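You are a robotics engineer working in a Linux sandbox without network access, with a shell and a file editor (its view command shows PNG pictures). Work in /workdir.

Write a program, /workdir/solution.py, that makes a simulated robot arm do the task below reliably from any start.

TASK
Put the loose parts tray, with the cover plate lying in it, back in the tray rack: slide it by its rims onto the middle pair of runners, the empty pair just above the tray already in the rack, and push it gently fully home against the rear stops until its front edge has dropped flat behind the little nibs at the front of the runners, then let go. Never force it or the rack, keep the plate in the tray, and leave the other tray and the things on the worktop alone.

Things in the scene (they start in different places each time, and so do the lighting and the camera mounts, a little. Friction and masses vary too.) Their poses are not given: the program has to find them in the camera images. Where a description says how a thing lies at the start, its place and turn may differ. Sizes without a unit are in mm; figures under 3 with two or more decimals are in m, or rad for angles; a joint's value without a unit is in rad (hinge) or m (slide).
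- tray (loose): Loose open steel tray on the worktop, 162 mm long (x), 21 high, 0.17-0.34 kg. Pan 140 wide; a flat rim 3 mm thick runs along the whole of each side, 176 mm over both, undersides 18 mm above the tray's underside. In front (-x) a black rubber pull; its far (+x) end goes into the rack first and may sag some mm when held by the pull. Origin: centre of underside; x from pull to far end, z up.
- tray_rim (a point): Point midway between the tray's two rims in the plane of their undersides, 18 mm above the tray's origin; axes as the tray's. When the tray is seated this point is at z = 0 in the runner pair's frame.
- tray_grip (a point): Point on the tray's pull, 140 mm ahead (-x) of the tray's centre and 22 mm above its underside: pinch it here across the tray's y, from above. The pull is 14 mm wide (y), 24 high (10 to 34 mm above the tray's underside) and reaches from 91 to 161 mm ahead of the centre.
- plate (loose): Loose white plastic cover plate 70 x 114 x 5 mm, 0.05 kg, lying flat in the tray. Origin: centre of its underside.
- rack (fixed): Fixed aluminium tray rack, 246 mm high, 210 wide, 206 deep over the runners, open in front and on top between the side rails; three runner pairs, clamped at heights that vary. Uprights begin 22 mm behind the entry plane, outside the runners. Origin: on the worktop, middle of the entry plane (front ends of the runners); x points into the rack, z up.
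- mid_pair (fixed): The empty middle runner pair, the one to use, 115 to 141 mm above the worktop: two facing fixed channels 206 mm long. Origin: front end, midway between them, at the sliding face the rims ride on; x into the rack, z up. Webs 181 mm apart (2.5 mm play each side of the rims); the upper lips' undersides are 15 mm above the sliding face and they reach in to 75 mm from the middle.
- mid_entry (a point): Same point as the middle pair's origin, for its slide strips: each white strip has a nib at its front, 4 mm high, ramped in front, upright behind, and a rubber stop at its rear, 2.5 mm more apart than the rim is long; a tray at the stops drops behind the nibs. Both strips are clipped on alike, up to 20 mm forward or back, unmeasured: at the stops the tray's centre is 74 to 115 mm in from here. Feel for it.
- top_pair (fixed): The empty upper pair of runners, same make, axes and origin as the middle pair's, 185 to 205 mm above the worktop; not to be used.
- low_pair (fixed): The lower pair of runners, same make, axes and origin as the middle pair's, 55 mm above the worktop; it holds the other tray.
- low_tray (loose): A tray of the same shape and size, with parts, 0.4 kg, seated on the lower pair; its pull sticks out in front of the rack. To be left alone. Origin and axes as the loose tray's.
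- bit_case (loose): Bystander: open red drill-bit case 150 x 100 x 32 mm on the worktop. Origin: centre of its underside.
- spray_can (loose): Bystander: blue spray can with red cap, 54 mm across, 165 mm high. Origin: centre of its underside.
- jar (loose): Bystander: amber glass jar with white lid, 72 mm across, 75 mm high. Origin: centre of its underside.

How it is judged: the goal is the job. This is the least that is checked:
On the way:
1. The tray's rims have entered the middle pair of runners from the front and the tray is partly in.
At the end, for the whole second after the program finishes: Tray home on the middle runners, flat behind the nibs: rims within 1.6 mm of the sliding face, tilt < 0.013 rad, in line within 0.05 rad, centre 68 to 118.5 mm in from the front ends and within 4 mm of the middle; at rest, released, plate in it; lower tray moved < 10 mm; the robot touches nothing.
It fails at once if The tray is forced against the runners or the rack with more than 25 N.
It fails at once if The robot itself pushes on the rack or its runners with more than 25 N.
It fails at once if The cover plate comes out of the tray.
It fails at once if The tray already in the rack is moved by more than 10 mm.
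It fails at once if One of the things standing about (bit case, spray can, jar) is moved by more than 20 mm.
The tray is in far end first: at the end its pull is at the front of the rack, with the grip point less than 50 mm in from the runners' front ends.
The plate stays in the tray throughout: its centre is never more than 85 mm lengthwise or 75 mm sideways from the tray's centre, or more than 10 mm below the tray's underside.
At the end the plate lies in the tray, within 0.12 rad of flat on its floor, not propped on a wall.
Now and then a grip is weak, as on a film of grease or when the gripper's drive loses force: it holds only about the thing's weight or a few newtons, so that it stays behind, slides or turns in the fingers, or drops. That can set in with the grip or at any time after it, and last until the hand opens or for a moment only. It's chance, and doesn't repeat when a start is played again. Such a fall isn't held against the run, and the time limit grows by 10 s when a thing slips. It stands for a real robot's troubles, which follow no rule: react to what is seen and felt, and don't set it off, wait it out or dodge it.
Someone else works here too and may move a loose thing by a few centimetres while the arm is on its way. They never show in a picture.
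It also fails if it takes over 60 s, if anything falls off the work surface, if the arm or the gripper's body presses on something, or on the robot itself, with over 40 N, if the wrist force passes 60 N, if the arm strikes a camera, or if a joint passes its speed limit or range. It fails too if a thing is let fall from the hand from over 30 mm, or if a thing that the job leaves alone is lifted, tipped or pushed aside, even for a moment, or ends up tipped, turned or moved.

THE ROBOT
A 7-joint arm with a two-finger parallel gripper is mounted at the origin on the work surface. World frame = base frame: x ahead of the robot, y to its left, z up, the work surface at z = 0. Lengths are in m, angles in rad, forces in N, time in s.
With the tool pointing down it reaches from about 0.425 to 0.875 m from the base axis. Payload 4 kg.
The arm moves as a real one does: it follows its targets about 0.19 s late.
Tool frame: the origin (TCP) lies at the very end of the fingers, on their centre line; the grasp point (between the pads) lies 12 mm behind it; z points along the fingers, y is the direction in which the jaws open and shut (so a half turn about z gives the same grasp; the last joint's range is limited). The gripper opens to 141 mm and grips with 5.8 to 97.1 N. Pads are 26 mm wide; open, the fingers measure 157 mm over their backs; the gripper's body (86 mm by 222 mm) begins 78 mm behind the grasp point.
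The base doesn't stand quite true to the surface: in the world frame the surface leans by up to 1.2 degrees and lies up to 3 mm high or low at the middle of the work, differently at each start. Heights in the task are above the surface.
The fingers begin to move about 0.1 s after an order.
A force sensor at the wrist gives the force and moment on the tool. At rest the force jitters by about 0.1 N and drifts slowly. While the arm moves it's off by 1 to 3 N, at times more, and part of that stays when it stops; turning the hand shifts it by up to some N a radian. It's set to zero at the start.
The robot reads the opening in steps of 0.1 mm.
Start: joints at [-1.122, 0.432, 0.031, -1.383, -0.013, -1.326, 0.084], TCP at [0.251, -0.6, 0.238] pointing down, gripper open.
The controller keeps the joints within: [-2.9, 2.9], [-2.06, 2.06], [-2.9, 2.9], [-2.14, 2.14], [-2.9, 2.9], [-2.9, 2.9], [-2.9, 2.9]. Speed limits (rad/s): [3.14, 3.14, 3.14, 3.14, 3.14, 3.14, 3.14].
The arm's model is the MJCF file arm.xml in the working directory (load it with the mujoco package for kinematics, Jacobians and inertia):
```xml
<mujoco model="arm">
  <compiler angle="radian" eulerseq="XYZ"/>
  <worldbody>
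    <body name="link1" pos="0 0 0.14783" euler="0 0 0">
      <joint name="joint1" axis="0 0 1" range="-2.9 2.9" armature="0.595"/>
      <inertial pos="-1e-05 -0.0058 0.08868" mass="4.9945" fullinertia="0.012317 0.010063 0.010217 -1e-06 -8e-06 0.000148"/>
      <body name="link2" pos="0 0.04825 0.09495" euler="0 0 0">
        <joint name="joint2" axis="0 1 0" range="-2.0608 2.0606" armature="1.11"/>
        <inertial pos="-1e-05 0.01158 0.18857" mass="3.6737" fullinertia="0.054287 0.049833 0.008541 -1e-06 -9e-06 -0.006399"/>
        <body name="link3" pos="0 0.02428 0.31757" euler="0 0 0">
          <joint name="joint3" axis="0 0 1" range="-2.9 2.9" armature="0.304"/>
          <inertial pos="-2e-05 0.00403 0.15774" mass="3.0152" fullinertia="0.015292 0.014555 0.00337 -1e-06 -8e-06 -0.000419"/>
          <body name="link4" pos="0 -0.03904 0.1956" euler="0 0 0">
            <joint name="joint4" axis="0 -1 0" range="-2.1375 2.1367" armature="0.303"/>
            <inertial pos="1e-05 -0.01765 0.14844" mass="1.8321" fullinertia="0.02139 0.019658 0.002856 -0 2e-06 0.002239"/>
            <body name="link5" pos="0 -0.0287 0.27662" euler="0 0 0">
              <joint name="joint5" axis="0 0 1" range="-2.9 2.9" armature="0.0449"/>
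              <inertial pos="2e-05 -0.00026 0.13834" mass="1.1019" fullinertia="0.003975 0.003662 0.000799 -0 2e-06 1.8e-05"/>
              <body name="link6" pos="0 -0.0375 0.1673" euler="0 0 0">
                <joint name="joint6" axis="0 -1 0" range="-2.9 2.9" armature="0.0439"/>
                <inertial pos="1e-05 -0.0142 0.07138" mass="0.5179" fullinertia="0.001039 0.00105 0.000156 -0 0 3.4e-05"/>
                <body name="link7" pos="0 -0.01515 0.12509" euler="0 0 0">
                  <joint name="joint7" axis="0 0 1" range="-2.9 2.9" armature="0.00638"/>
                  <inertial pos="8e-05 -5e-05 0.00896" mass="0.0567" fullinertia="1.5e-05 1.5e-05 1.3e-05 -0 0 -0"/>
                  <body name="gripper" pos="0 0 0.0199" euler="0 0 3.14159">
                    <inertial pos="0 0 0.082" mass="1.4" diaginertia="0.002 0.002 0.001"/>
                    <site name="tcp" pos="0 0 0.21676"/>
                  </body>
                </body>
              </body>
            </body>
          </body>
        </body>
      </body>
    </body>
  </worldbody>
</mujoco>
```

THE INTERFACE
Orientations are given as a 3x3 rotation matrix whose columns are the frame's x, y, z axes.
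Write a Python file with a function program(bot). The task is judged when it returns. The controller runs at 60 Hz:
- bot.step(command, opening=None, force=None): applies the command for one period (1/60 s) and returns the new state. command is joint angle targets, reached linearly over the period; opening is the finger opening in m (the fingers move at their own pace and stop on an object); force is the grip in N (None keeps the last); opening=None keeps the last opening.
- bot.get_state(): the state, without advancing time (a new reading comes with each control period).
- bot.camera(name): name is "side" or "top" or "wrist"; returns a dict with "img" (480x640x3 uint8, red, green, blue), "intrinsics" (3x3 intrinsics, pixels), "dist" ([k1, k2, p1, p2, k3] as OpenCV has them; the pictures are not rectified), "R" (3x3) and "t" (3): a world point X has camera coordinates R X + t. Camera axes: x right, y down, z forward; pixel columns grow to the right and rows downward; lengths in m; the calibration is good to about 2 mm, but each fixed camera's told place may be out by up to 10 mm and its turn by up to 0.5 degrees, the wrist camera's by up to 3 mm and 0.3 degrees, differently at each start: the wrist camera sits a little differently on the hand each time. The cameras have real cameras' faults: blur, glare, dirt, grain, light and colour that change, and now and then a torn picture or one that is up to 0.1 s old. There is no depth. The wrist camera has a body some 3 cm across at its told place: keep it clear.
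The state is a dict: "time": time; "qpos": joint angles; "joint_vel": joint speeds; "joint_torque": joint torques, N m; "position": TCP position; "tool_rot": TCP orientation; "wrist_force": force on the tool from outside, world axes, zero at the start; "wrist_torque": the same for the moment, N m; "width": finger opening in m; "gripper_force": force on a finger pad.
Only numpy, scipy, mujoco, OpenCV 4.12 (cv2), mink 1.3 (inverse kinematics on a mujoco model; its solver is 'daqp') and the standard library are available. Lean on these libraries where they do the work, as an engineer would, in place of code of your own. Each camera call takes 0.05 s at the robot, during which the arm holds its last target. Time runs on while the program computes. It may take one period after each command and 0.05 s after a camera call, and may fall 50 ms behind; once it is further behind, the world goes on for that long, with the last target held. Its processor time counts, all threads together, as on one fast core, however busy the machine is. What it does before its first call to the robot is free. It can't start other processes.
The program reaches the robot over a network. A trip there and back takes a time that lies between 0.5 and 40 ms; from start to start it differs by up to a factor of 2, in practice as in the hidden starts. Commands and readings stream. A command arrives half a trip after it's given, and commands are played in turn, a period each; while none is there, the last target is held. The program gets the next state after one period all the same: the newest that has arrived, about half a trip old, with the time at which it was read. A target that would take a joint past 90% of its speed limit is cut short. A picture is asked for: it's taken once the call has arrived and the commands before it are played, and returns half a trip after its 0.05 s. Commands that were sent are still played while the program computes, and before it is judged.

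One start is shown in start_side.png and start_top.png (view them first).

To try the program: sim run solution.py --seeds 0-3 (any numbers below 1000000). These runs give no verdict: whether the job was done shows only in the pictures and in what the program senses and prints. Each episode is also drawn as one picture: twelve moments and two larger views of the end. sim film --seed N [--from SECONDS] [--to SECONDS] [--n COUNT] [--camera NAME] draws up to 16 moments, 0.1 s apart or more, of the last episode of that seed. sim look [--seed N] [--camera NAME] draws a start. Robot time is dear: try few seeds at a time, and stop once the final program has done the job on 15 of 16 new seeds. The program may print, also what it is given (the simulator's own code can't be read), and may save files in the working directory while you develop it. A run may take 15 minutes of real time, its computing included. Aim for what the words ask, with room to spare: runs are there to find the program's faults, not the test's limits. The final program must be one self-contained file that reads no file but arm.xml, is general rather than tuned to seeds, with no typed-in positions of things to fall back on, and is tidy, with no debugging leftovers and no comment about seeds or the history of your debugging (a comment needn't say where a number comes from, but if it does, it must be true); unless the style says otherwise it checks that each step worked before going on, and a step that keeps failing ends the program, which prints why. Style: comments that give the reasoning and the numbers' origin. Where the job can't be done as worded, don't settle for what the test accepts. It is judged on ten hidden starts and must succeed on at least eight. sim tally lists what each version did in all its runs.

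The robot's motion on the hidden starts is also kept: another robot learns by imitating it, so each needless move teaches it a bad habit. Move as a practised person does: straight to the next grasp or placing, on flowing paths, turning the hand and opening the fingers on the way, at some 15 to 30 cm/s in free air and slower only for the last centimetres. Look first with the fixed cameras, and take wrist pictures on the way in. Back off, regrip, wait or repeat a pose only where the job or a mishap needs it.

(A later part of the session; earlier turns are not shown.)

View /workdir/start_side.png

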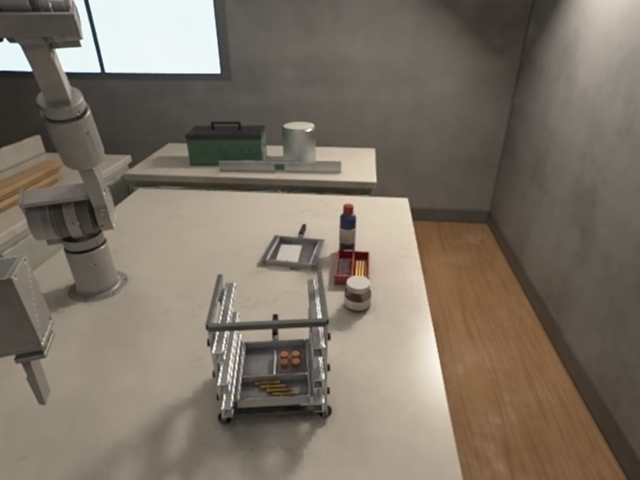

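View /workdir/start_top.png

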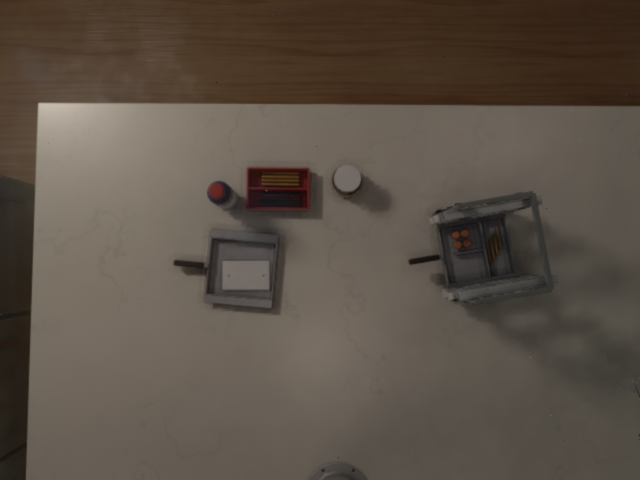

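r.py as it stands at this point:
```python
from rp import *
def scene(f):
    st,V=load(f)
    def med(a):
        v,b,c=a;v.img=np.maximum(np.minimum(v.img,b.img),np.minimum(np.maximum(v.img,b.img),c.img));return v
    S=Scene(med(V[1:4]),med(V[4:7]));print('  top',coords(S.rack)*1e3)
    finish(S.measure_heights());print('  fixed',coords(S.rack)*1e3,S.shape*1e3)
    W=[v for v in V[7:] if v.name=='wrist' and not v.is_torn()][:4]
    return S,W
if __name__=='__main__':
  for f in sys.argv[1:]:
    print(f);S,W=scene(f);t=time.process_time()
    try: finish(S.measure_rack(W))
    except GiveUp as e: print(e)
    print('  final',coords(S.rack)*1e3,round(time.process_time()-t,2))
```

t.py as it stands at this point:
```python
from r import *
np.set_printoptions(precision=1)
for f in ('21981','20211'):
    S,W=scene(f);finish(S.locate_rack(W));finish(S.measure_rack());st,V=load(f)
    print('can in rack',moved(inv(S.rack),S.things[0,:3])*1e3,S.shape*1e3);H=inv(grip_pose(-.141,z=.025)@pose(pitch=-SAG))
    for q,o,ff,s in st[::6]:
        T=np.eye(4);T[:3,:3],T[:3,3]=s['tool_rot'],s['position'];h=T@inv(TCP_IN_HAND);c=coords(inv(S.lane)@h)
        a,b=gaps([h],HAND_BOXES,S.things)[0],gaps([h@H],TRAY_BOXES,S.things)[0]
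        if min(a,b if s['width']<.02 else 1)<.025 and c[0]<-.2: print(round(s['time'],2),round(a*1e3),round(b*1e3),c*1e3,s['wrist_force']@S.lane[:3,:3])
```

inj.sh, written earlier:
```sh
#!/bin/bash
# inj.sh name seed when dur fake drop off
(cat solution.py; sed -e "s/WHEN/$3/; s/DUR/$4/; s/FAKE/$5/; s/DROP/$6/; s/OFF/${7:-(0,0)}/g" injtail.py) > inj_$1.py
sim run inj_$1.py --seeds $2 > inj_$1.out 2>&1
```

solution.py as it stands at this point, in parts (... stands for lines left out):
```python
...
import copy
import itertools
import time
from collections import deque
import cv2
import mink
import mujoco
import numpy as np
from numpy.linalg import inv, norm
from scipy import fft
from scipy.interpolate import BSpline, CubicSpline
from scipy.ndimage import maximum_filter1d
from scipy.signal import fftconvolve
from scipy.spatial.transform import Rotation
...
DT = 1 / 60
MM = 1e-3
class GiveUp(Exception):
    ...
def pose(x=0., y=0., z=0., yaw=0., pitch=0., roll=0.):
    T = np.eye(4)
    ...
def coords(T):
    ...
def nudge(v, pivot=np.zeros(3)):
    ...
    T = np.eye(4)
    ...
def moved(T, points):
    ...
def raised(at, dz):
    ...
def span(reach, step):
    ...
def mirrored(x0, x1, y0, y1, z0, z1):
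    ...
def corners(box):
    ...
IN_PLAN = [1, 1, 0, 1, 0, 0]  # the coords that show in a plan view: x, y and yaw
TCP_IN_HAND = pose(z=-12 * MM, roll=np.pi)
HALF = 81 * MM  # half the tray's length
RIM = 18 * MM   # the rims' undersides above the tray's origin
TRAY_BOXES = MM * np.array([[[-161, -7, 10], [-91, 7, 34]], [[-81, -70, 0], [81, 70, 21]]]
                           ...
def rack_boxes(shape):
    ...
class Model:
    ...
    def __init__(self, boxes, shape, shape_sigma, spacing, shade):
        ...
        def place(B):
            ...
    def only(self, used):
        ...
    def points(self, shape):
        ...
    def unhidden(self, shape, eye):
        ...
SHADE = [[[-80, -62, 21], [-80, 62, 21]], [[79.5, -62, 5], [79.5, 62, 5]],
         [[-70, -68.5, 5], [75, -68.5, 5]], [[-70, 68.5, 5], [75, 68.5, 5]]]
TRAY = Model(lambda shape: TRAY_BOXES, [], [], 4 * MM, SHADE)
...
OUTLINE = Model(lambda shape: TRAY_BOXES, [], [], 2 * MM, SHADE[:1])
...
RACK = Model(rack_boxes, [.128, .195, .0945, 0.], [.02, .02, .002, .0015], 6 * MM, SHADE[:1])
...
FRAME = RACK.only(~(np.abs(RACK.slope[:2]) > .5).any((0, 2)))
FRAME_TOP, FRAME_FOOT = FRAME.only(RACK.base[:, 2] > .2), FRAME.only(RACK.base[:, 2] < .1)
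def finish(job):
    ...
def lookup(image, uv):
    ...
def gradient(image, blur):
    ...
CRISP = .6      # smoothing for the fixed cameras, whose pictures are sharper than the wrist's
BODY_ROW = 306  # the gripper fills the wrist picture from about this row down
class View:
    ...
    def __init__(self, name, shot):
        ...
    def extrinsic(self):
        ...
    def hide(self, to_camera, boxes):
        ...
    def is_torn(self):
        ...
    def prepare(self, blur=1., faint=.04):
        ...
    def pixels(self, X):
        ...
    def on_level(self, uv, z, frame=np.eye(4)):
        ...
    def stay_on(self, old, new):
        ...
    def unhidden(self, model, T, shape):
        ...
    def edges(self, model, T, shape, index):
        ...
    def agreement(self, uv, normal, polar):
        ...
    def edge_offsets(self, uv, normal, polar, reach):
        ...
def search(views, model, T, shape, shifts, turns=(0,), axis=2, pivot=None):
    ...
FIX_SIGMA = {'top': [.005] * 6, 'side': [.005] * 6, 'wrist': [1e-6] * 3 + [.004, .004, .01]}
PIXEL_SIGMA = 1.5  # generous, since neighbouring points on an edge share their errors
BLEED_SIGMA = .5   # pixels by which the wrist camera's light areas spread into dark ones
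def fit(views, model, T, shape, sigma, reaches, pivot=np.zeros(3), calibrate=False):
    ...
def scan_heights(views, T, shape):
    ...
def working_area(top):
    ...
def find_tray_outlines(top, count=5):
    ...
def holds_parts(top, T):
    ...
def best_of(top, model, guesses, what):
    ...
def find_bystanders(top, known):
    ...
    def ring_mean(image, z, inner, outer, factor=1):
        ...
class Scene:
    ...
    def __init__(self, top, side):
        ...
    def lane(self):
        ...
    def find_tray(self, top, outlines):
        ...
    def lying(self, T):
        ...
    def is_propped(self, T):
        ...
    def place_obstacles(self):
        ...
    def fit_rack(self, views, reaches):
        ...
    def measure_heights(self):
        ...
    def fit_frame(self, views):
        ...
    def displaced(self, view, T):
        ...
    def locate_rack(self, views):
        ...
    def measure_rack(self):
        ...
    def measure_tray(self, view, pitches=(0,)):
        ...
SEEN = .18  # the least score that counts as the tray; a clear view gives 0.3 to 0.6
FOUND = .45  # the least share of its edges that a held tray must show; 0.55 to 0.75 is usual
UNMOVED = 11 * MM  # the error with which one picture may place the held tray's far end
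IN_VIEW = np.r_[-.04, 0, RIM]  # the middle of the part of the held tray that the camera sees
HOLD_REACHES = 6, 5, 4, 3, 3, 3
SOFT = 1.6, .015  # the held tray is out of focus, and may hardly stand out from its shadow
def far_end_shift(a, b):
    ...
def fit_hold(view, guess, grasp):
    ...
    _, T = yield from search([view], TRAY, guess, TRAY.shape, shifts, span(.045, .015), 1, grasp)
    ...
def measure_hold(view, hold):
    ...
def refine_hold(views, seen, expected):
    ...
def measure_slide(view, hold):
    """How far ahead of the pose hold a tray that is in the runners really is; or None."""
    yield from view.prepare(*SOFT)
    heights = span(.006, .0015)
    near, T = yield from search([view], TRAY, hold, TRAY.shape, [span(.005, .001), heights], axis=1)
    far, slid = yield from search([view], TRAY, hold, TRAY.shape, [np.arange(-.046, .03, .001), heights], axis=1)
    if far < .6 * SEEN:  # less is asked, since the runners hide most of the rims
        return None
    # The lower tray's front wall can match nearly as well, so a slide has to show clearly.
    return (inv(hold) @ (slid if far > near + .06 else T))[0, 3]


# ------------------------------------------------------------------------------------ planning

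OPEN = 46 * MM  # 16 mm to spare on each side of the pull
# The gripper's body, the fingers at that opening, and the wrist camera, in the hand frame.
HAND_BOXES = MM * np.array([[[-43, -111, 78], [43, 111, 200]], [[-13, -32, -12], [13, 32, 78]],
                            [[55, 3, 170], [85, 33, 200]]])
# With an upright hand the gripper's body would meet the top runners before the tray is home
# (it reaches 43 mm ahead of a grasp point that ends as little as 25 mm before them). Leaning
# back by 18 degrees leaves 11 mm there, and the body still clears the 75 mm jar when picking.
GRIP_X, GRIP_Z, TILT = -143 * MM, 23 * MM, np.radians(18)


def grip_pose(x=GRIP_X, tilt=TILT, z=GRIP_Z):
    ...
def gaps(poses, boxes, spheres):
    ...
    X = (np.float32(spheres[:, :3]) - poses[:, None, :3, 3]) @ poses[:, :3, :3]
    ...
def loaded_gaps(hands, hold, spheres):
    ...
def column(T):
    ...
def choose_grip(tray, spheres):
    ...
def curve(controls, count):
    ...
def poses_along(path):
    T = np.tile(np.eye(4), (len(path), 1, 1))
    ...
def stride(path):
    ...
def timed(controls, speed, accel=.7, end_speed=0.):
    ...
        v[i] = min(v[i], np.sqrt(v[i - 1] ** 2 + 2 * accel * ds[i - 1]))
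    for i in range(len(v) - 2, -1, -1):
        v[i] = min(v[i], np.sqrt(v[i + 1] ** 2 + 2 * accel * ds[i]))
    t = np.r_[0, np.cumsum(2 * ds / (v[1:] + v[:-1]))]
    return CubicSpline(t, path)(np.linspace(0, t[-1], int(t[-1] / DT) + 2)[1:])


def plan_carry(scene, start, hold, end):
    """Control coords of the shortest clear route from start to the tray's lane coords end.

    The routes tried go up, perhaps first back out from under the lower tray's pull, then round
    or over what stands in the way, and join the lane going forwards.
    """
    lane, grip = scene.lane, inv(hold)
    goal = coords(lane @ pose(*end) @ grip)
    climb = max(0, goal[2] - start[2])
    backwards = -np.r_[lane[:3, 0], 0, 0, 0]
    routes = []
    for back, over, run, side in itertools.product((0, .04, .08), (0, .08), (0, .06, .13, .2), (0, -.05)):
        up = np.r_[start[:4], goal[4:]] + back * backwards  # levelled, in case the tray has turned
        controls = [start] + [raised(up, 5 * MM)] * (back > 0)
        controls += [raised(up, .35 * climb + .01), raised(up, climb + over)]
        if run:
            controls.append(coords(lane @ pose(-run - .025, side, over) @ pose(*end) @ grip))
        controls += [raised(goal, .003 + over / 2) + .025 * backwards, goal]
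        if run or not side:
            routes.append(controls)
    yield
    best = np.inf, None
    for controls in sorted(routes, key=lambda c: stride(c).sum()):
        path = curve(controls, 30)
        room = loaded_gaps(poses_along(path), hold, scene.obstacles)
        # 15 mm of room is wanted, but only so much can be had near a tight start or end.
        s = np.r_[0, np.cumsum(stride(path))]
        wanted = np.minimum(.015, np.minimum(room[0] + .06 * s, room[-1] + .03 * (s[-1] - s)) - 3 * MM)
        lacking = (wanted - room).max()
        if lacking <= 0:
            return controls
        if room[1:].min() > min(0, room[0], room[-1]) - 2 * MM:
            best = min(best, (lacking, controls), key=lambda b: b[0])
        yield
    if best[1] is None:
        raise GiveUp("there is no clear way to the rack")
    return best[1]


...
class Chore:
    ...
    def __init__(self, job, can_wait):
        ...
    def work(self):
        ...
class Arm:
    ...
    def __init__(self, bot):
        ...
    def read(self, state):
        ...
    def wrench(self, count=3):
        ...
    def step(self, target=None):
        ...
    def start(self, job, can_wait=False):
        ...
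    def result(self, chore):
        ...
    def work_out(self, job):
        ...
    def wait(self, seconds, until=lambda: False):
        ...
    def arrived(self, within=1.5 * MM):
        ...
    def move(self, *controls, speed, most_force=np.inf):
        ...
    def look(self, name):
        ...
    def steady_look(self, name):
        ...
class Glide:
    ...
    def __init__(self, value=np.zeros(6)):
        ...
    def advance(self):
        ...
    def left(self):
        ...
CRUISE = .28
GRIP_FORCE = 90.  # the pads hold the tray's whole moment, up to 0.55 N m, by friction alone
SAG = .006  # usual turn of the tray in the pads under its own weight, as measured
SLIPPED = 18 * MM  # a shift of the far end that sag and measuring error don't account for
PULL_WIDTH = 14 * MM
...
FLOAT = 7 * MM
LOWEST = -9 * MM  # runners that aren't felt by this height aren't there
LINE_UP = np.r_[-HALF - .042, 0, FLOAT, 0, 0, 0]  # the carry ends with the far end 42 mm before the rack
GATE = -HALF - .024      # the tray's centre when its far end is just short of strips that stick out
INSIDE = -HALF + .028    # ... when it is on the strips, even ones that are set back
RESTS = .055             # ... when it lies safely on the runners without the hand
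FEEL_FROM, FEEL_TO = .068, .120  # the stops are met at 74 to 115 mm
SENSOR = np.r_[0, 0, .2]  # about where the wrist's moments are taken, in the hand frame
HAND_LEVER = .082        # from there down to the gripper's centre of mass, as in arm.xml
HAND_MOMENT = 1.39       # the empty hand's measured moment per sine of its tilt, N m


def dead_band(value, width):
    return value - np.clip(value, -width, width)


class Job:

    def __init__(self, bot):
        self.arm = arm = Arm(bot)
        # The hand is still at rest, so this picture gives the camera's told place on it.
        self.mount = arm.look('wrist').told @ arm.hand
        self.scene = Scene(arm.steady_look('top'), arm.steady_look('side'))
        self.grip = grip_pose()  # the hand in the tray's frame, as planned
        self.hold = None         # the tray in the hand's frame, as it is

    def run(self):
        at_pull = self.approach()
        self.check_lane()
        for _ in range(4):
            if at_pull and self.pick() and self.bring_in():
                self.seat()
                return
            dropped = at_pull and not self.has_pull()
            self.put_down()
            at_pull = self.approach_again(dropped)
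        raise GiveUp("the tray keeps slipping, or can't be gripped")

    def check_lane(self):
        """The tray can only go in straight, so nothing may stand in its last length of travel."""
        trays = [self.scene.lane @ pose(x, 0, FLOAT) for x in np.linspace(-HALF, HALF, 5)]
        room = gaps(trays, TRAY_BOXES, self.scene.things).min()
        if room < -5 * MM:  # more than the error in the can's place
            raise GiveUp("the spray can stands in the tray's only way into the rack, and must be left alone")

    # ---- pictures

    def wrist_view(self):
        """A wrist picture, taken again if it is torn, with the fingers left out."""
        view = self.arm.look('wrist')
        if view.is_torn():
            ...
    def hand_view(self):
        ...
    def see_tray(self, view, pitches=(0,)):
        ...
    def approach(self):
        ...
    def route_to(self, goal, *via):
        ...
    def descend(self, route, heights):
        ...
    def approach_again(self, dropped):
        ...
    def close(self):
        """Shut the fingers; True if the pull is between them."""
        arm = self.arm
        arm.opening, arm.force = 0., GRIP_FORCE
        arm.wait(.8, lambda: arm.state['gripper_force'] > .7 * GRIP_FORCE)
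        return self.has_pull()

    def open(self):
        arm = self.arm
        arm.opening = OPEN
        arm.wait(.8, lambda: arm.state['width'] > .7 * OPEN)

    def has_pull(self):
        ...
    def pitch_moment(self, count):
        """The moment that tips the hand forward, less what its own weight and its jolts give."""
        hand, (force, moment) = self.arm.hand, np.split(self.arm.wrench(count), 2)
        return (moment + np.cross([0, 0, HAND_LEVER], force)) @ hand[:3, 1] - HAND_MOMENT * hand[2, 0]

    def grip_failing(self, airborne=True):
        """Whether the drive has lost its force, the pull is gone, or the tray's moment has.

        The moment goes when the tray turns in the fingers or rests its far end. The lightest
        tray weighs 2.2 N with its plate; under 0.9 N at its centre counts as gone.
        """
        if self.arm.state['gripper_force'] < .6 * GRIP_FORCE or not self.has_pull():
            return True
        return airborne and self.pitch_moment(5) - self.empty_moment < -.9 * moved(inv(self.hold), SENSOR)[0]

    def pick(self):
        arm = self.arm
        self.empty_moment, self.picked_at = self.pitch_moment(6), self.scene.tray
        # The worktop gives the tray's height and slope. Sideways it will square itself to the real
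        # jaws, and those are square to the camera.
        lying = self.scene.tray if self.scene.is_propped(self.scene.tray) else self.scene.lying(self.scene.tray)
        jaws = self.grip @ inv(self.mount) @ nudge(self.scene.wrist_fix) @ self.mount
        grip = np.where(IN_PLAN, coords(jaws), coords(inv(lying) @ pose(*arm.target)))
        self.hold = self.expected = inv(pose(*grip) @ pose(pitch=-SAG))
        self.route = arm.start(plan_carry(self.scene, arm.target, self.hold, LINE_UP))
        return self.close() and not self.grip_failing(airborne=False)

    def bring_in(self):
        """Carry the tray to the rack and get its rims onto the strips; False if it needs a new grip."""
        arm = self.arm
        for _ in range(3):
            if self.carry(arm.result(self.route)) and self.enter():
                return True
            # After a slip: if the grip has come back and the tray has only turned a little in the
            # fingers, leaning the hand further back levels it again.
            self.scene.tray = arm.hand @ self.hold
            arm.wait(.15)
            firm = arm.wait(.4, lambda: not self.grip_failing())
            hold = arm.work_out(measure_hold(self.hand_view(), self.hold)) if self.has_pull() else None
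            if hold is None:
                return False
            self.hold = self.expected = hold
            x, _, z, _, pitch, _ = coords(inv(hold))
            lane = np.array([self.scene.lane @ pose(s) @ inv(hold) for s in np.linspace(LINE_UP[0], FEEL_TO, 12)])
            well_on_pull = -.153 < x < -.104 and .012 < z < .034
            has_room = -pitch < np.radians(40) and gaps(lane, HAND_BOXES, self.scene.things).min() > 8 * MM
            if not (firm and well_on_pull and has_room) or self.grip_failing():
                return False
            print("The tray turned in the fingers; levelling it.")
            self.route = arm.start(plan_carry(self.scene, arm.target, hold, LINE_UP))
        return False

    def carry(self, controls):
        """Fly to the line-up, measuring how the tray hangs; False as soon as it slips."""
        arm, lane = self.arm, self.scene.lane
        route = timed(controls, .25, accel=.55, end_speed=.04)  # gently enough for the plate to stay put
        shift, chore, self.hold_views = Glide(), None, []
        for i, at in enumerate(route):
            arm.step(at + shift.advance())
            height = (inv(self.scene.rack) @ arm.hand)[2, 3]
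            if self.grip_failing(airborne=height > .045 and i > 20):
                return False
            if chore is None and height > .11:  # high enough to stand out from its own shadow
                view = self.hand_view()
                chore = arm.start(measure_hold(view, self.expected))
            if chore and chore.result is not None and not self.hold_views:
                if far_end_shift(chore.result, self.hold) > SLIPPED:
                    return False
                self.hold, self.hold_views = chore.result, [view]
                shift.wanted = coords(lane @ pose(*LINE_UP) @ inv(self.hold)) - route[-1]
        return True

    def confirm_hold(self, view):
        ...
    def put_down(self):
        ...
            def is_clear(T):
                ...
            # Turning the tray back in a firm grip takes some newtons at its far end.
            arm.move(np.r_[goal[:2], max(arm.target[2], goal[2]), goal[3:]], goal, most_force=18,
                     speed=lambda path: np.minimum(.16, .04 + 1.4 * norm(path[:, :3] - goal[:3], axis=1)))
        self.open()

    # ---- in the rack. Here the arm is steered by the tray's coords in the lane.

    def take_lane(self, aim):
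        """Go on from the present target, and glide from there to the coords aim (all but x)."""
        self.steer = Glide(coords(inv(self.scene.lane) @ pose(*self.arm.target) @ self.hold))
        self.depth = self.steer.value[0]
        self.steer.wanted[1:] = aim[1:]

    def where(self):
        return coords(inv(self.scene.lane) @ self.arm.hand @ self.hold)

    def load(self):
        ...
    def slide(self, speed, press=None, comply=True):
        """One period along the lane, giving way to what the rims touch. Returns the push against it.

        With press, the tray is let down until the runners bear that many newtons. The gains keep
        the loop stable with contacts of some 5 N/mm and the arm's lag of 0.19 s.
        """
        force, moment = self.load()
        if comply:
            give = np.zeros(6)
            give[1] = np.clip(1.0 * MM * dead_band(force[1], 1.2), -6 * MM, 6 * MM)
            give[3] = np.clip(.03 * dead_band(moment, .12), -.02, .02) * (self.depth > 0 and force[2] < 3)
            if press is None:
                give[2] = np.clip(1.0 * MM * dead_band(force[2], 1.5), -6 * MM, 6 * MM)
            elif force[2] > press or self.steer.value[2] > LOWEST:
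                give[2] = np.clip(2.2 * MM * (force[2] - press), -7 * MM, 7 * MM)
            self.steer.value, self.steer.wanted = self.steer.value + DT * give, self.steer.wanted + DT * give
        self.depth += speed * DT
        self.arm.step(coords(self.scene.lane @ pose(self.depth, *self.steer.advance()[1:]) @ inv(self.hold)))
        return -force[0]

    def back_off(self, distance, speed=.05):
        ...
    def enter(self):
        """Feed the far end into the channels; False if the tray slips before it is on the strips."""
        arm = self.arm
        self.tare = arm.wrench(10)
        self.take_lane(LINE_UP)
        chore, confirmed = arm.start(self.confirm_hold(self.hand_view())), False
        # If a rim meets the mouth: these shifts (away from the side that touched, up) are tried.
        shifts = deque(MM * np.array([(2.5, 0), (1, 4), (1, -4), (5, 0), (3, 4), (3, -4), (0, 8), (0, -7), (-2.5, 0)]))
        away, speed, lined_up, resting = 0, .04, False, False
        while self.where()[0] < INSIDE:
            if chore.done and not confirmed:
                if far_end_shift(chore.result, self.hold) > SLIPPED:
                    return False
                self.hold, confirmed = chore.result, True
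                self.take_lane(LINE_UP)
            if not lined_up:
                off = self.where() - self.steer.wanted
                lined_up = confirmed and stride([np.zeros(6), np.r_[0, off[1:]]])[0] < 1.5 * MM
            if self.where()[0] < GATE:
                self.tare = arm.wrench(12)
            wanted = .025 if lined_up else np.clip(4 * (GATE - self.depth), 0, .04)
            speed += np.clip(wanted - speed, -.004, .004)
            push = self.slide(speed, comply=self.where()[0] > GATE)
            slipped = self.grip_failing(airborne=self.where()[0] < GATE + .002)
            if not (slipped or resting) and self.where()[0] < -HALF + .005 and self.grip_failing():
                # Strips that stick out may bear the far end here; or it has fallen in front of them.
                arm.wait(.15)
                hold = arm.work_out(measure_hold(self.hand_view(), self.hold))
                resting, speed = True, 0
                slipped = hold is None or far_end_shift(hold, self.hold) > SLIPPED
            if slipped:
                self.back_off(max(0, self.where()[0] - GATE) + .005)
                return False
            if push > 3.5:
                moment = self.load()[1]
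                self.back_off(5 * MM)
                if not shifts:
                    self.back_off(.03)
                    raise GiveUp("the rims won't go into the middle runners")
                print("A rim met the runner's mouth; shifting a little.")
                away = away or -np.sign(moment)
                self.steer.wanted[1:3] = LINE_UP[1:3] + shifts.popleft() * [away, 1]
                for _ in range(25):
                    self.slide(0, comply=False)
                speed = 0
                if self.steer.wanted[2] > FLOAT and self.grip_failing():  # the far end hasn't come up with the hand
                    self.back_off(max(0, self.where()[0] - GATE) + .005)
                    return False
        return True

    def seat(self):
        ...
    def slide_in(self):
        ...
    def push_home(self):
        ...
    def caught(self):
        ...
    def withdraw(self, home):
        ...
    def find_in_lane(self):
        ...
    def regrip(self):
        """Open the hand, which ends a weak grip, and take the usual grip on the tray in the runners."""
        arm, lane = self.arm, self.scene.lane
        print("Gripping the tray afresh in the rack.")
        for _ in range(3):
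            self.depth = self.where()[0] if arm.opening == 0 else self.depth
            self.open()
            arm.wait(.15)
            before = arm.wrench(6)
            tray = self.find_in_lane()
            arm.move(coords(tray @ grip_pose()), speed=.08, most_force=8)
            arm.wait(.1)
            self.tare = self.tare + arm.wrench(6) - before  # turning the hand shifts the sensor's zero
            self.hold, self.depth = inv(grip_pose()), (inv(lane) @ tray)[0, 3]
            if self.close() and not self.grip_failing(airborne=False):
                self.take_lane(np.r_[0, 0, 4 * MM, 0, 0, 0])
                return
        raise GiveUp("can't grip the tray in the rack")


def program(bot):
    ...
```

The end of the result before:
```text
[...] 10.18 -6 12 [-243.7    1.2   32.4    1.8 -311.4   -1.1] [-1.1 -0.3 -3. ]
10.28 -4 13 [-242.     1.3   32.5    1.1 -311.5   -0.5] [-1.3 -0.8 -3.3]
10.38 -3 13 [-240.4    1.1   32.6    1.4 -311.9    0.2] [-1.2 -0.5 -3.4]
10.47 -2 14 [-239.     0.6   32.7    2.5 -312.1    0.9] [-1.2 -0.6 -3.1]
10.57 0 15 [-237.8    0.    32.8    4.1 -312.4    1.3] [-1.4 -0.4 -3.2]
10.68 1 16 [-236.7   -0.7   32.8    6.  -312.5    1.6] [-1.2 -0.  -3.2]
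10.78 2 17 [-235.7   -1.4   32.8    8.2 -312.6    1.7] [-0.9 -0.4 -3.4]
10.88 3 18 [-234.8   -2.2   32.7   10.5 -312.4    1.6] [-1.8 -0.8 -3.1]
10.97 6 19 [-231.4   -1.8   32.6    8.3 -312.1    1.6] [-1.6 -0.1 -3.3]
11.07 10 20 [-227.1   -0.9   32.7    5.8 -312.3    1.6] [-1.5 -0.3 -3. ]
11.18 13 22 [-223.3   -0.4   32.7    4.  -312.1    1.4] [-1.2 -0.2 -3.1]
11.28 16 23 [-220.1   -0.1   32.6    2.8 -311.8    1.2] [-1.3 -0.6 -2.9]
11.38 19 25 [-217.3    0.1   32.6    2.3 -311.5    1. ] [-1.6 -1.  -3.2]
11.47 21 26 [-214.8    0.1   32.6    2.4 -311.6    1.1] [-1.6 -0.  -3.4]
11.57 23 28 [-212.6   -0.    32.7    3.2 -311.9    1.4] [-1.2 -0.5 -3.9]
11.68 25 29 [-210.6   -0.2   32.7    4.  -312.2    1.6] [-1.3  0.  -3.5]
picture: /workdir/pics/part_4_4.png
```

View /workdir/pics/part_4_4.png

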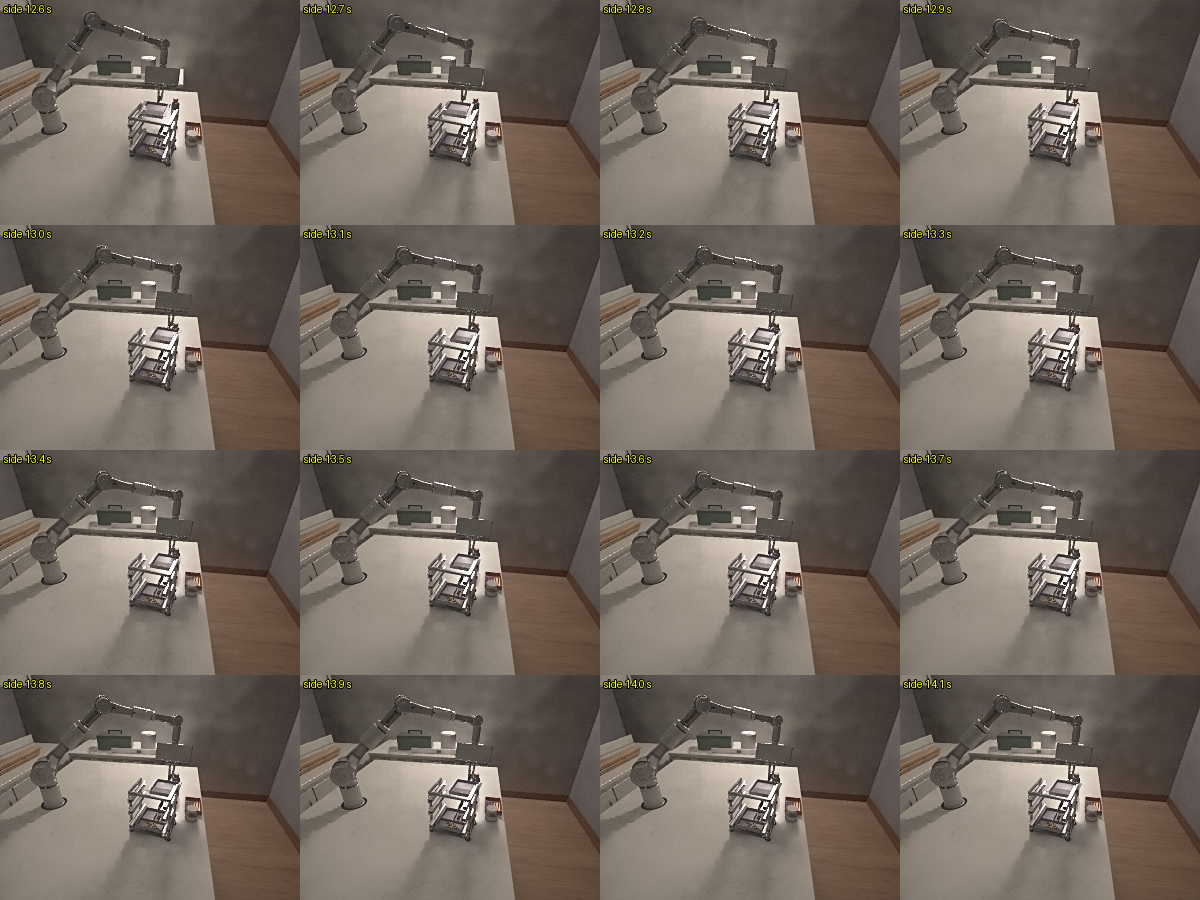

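```bash
cd /workdir && cat > t.py <<'EOF'
from r import *
import io,contextlib
ims=[]
for f in ('21981','21392','20397','20519','20530','20393'):
    with contextlib.redirect_stdout(io.StringIO()): S,W=scene(f)
    finish(S.locate_rack(W));finish(S.measure_rack());st,V=load(f);c=moved(inv(S.rack),S.things[0,:3]);best=None
    for v in V[7:]:
        if v.name!='wrist':continue
        v.fix=S.wrist_fix;P=lambda r,z:v.pixels(moved(v.extrinsic@S.rack,[[c[0]+r*np.cos(t),c[1]+r*np.sin(t),z] for t in np.arange(24)*np.pi/12]))
        u=P(.018,.165);m=u.mean(0);d=moved(v.extrinsic@S.rack,np.r_[c[:2],.165])[2]
        if d>0 and 30<m[0]<610 and 30<m[1]<300 and (best is None or d<best[0]):
            im=v.img[:360,:,::-1].copy()
            for q in np.vstack([u,P(.027,.125),P(.027,0)]): cv2.circle(im,tuple(q.round().astype(int)),1,(0,255,0),-1)
            best=(d,im)
    print(f,c*1e3,best and best[0])
    if best: ims.append(best[1])
grid(ims,3)
EOF
OPENBLAS_NUM_THREADS=1 python t.py
```

View /workdir/pics/z.png

```text
21981 [-268.4   38.2   27. ] 0.185118543293374
21392 [-173.8  150.9   27. ] 0.17788565759456418
20397 [-82.8 115.9  27. ] 0.16258627329111905
20519 [-81.3 125.8  27. ] 0.18595674923562225
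20530 [-48.4 141.   27. ] 0.16981231309896053
20393 [-93.5 149.1  27. ] 0.17930269106805732
```

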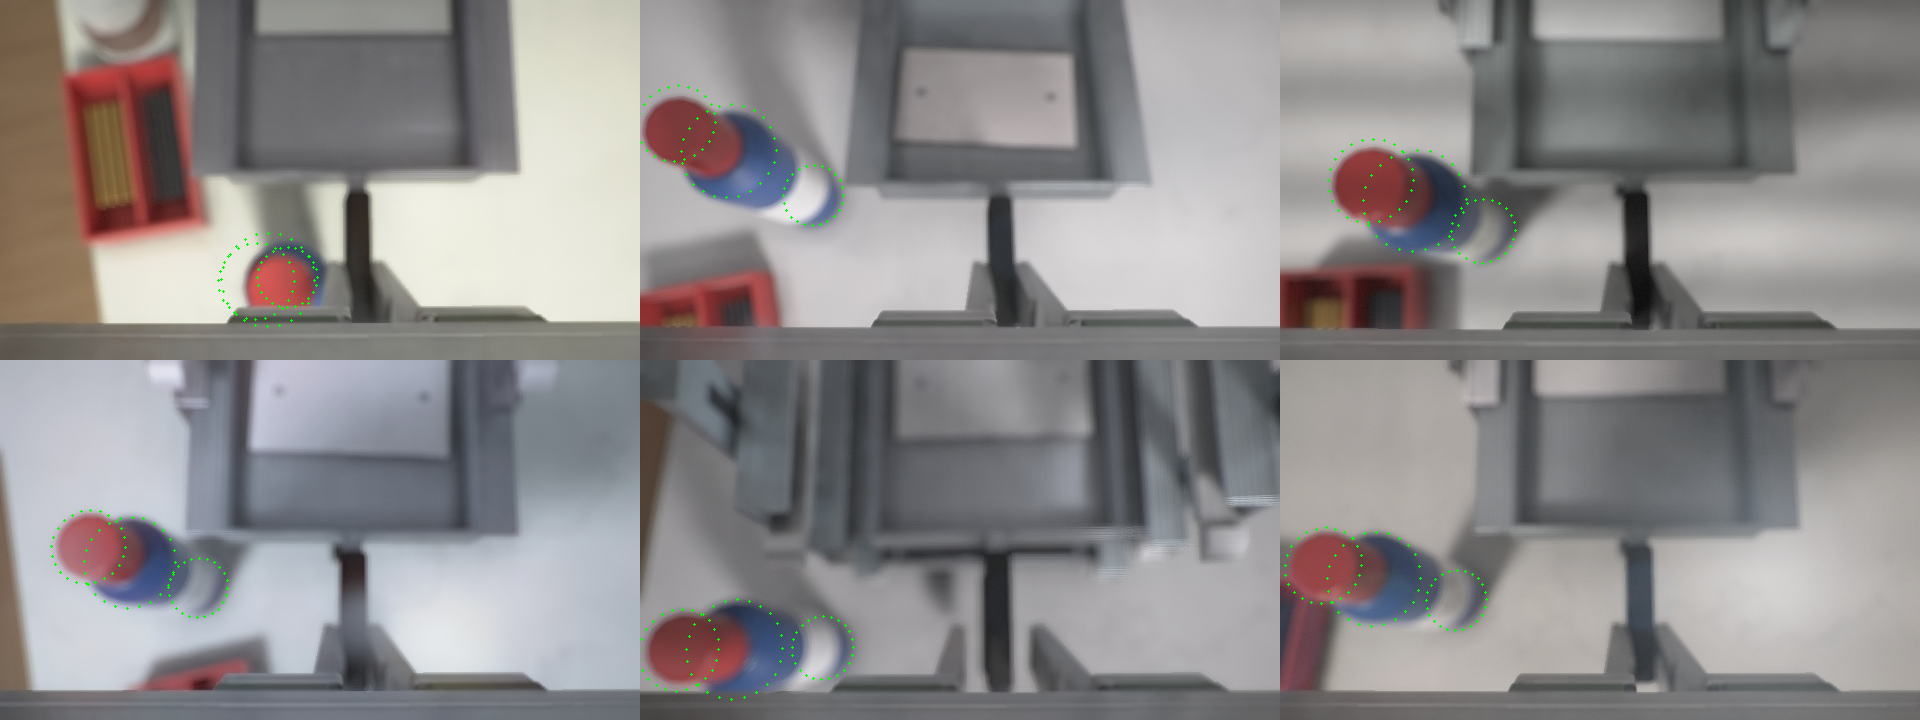

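```bash
cd /workdir && cat > e16.py <<'EOF'
exec(open('ed.py').read())
between("    def check_lane(self):","    # ---- pictures",'''    def choose_swing(self):
        """How far the tray's tail has to be swung aside to pass what stands by its way into the rack.

        The play in the runners allows 0.08 rad at their mouth, which moves the fingers by 18 mm.
        """
        scene, rooms = self.scene, {}
        for angle in (0, .04, -.04, .08, -.08):
            trays = np.array([scene.lane @ pose(x, 0, FLOAT) @ swung(x, angle)
                              for x in np.arange(LINE_UP[0], RESTS, .015)])
            rooms[angle] = min(gaps(trays, TRAY_BOXES, scene.things).min(),
                               gaps(trays @ self.grip, SHUT_HAND_BOXES, scene.things).min())
        # The can's place may be 7 mm out, and the arm's path a few more.
        self.swing = max(rooms, key=lambda angle: min(rooms[angle], .015) - .02 * abs(angle))
        if rooms[self.swing] < -3 * MM:
            raise GiveUp("the spray can stands in the tray's only way into the rack, and must be left alone")

''')
rep("self.check_lane()","self.choose_swing()")
rep('''class Job:
''','''def swung(x, angle):
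    """A tray's turn about its far end when its centre is at x: it fades over the first 45 mm in."""
    return nudge([0, 0, 0, 0, 0, angle * np.clip(1 - (x + HALF - .003) / .042, 0, 1)], np.r_[HALF, 0, 0])


class Job:
''')
rep("# With an upright hand","SHUT_HAND_BOXES = np.array([HAND_BOXES[0], MM * np.array([[-13, -15, -12], [13, 15, 78]])])\n# With an upright hand")
rep('''def plan_carry(scene, start, hold, end):
    """Control coords of the shortest clear route from start to the tray's lane coords end.
''','''def plan_carry(scene, start, hold, end):
    """Control coords of the shortest clear route from start that brings the tray to the pose end.
''')
rep("goal = coords(lane @ pose(*end) @ grip)","goal = coords(end @ grip)")
rep("controls.append(coords(lane @ pose(-run - .025, side, over) @ pose(*end) @ grip))","controls.append(coords(end @ pose(-run - .025, side, over) @ grip))")
rep("    lane, grip = scene.lane, inv(hold)\n","    grip = inv(hold)\n")
rep("backwards = -np.r_[lane[:3, 0], 0, 0, 0]","backwards = -np.r_[end[:3, 0], 0, 0, 0]")
rep("plan_carry(self.scene, arm.target, self.hold, LINE_UP)","plan_carry(self.scene, arm.target, self.hold, self.from_lane(LINE_UP))")
rep("plan_carry(self.scene, arm.target, hold, LINE_UP)","plan_carry(self.scene, arm.target, hold, self.from_lane(LINE_UP))")
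rep("        arm, lane = self.arm, self.scene.lane\n        route = timed","        arm = self.arm\n        route = timed")
rep("coords(lane @ pose(*LINE_UP) @ inv(self.hold)) - route[-1]","coords(self.from_lane(LINE_UP) @ inv(self.hold)) - route[-1]")
rep("lane = np.array([self.scene.lane @ pose(s) @ inv(hold) for s in np.linspace(LINE_UP[0], FEEL_TO, 12)])","hands = [self.from_lane([s, 0, 0]) @ inv(hold) for s in np.linspace(LINE_UP[0], FEEL_TO, 12)]")
rep("gaps(lane, HAND_BOXES, self.scene.things)","gaps(hands, SHUT_HAND_BOXES, self.scene.things)")
rep('''    def take_lane(self, aim):''','''    def from_lane(self, at):
        """The tray's pose for its coords in the lane; the swing of its tail comes on top of those."""
        return self.scene.lane @ pose(*at) @ swung(at[0], self.swing)

    def to_lane(self, tray):
        T = inv(self.scene.lane) @ tray
        return coords(T @ inv(swung(T[0, 3], self.swing)))

    def take_lane(self, aim):''')
rep("Glide(coords(inv(self.scene.lane) @ pose(*self.arm.target) @ self.hold))","Glide(self.to_lane(pose(*self.arm.target) @ self.hold))")
rep("return coords(inv(self.scene.lane) @ self.arm.hand @ self.hold)","return self.to_lane(self.arm.hand @ self.hold)")
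rep("coords(self.scene.lane @ pose(self.depth, *self.steer.advance()[1:]) @ inv(self.hold))","coords(self.from_lane([self.depth, *self.steer.advance()[1:]]) @ inv(self.hold))")
rep('''        The moment goes when the tray turns in the fingers or rests its far end. The lightest
        tray weighs 2.2 N with its plate; under 0.9 N at its centre counts as gone.
''','''        The moment goes when the tray turns in the fingers or rests its far end.
''')
rep("< -.9 * moved(inv(self.hold), SENSOR)[0]","< self.least_moment")
rep('''        self.route = arm.start(plan_carry(self.scene, arm.target, self.hold,''','''        # The lightest tray weighs 2.2 N with its plate; under 0.9 N at its centre counts as gone.
        self.least_moment = -.9 * moved(inv(self.hold), SENSOR)[0]
        self.route = arm.start(plan_carry(self.scene, arm.target, self.hold,''')
rep('''        self.tare = arm.wrench(10)
        self.take_lane(LINE_UP)
''','''        self.tare = arm.wrench(10)
        self.least_moment = max(self.least_moment, (self.pitch_moment(30) - self.empty_moment) / 2)
        self.take_lane(LINE_UP)
''')
rep("self.where()[0] < -HALF + .005 and self.grip_failing()","self.where()[0] < -HALF + .008 and self.grip_failing()")
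save()
EOF
python e16.py; python -m pyflakes solution.py; awk 'length>120{print FNR": "length}' solution.py
cat >> injtail.py <<'EOF'
_cs=Job.choose_swing
def _c(s):
    _cs(s);print('SWING',s.swing)
Job.choose_swing=_c
EOF
./inj.sh Q 4 "h>.1 and x>-.097" 99 True False &
./inj.sh R 27 "h>.1 and x>-.078" 99 True False &
./inj.sh S 12 "False" .04 True False &
./inj.sh T 29 "h>.1 and x>-.095" 99 True False &
wait; cat inj_[QRST].out; sim tally | tail -5
```

```text
seed 4: ran (30.01 s, 0.09 s of it while the program computed)
  peaks (forces smoothed over 0.04 s; joint_speed as a share of its limit): {'wrist_N': 5.38, 'joint_speed': 0.32}
  printed:
    SWING 0.08
    INJECT 10.3333 0.15433704824810282 -0.096782218898338
    No good grip on the tray; taking a fresh one on the worktop.
    The tray met the stops 113 mm in and went down 4.1 mm behind the nibs.
    The tray is home.
    log /workdir/data/log_22256_2483.pkl
seed 4 drawn, picture: /workdir/pics/film_51_4.png
1 run
seed 27: ran (34.95 s, 0.08 s of it while the program computed)
  peaks (forces smoothed over 0.04 s; joint_speed as a share of its limit): {'wrist_N': 7.19, 'joint_speed': 0.32}
  printed:
    SWING 0
    INJECT 11.225 0.14102346329197873 -0.07777640035216148
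    A rim met the runner's mouth; shifting a little.
    A rim met the runner's mouth; shifting a little.
    No good grip on the tray; taking a fresh one on the worktop.
    No good grip on the tray; taking a fresh one on the worktop.
    The tray met the stops 104 mm in and went down 4.3 mm behind the nibs.
    The tray is home.
    log /workdir/data/log_22280_2486.pkl
seed 27 drawn, picture: /workdir/pics/film_53_27.png
1 run
seed 12: ran (19.83 s, 0.09 s of it while the program computed)
  peaks (forces smoothed over 0.04 s; joint_speed as a share of its limit): {'wrist_N': 6.97, 'joint_speed': 0.34}
  printed:
    SWING 0
    The tray met the stops 93 mm in and went down 4.2 mm behind the nibs.
    The tray is home.
    log /workdir/data/log_22214_2478.pkl
seed 12 drawn, picture: /workdir/pics/film_52_12.png
1 run
seed 29: ran (28.49 s, 0.09 s of it while the program computed)
  peaks (forces smoothed over 0.04 s; joint_speed as a share of its limit): {'wrist_N': 8.77, 'joint_speed': 0.31}
  printed:
    SWING 0
    INJECT 11.0 0.13702972868529686 -0.09459590717978053
    No good grip on the tray; taking a fresh one on the worktop.
    The tray met the stops 86 mm in and went down 4.2 mm behind the nibs.
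    The tray is home.
    log /workdir/data/log_22250_2480.pkl
seed 29 drawn, picture: /workdir/pics/film_50_29.png
1 run
version 27, inj_S.py: 1 runs, on seeds 12; peak wrist force 7 N, highest fall 0 mm, largest shift of a thing to be left alone 0 mm
version 28, inj_T.py: 1 runs, on seeds 29; peak wrist force 9 N, highest fall 29 mm, largest shift of a thing to be left alone 0 mm
version 29, inj_Q.py: 1 runs, on seeds 4; peak wrist force 5 N, highest fall 24 mm, largest shift of a thing to be left alone 19 mm
version 30, inj_R.py: 1 runs, on seeds 27; peak wrist force 7 N, highest fall 43 mm, largest shift of a thing to be left alone 0 mm
The program as it stands hasn't run.
```

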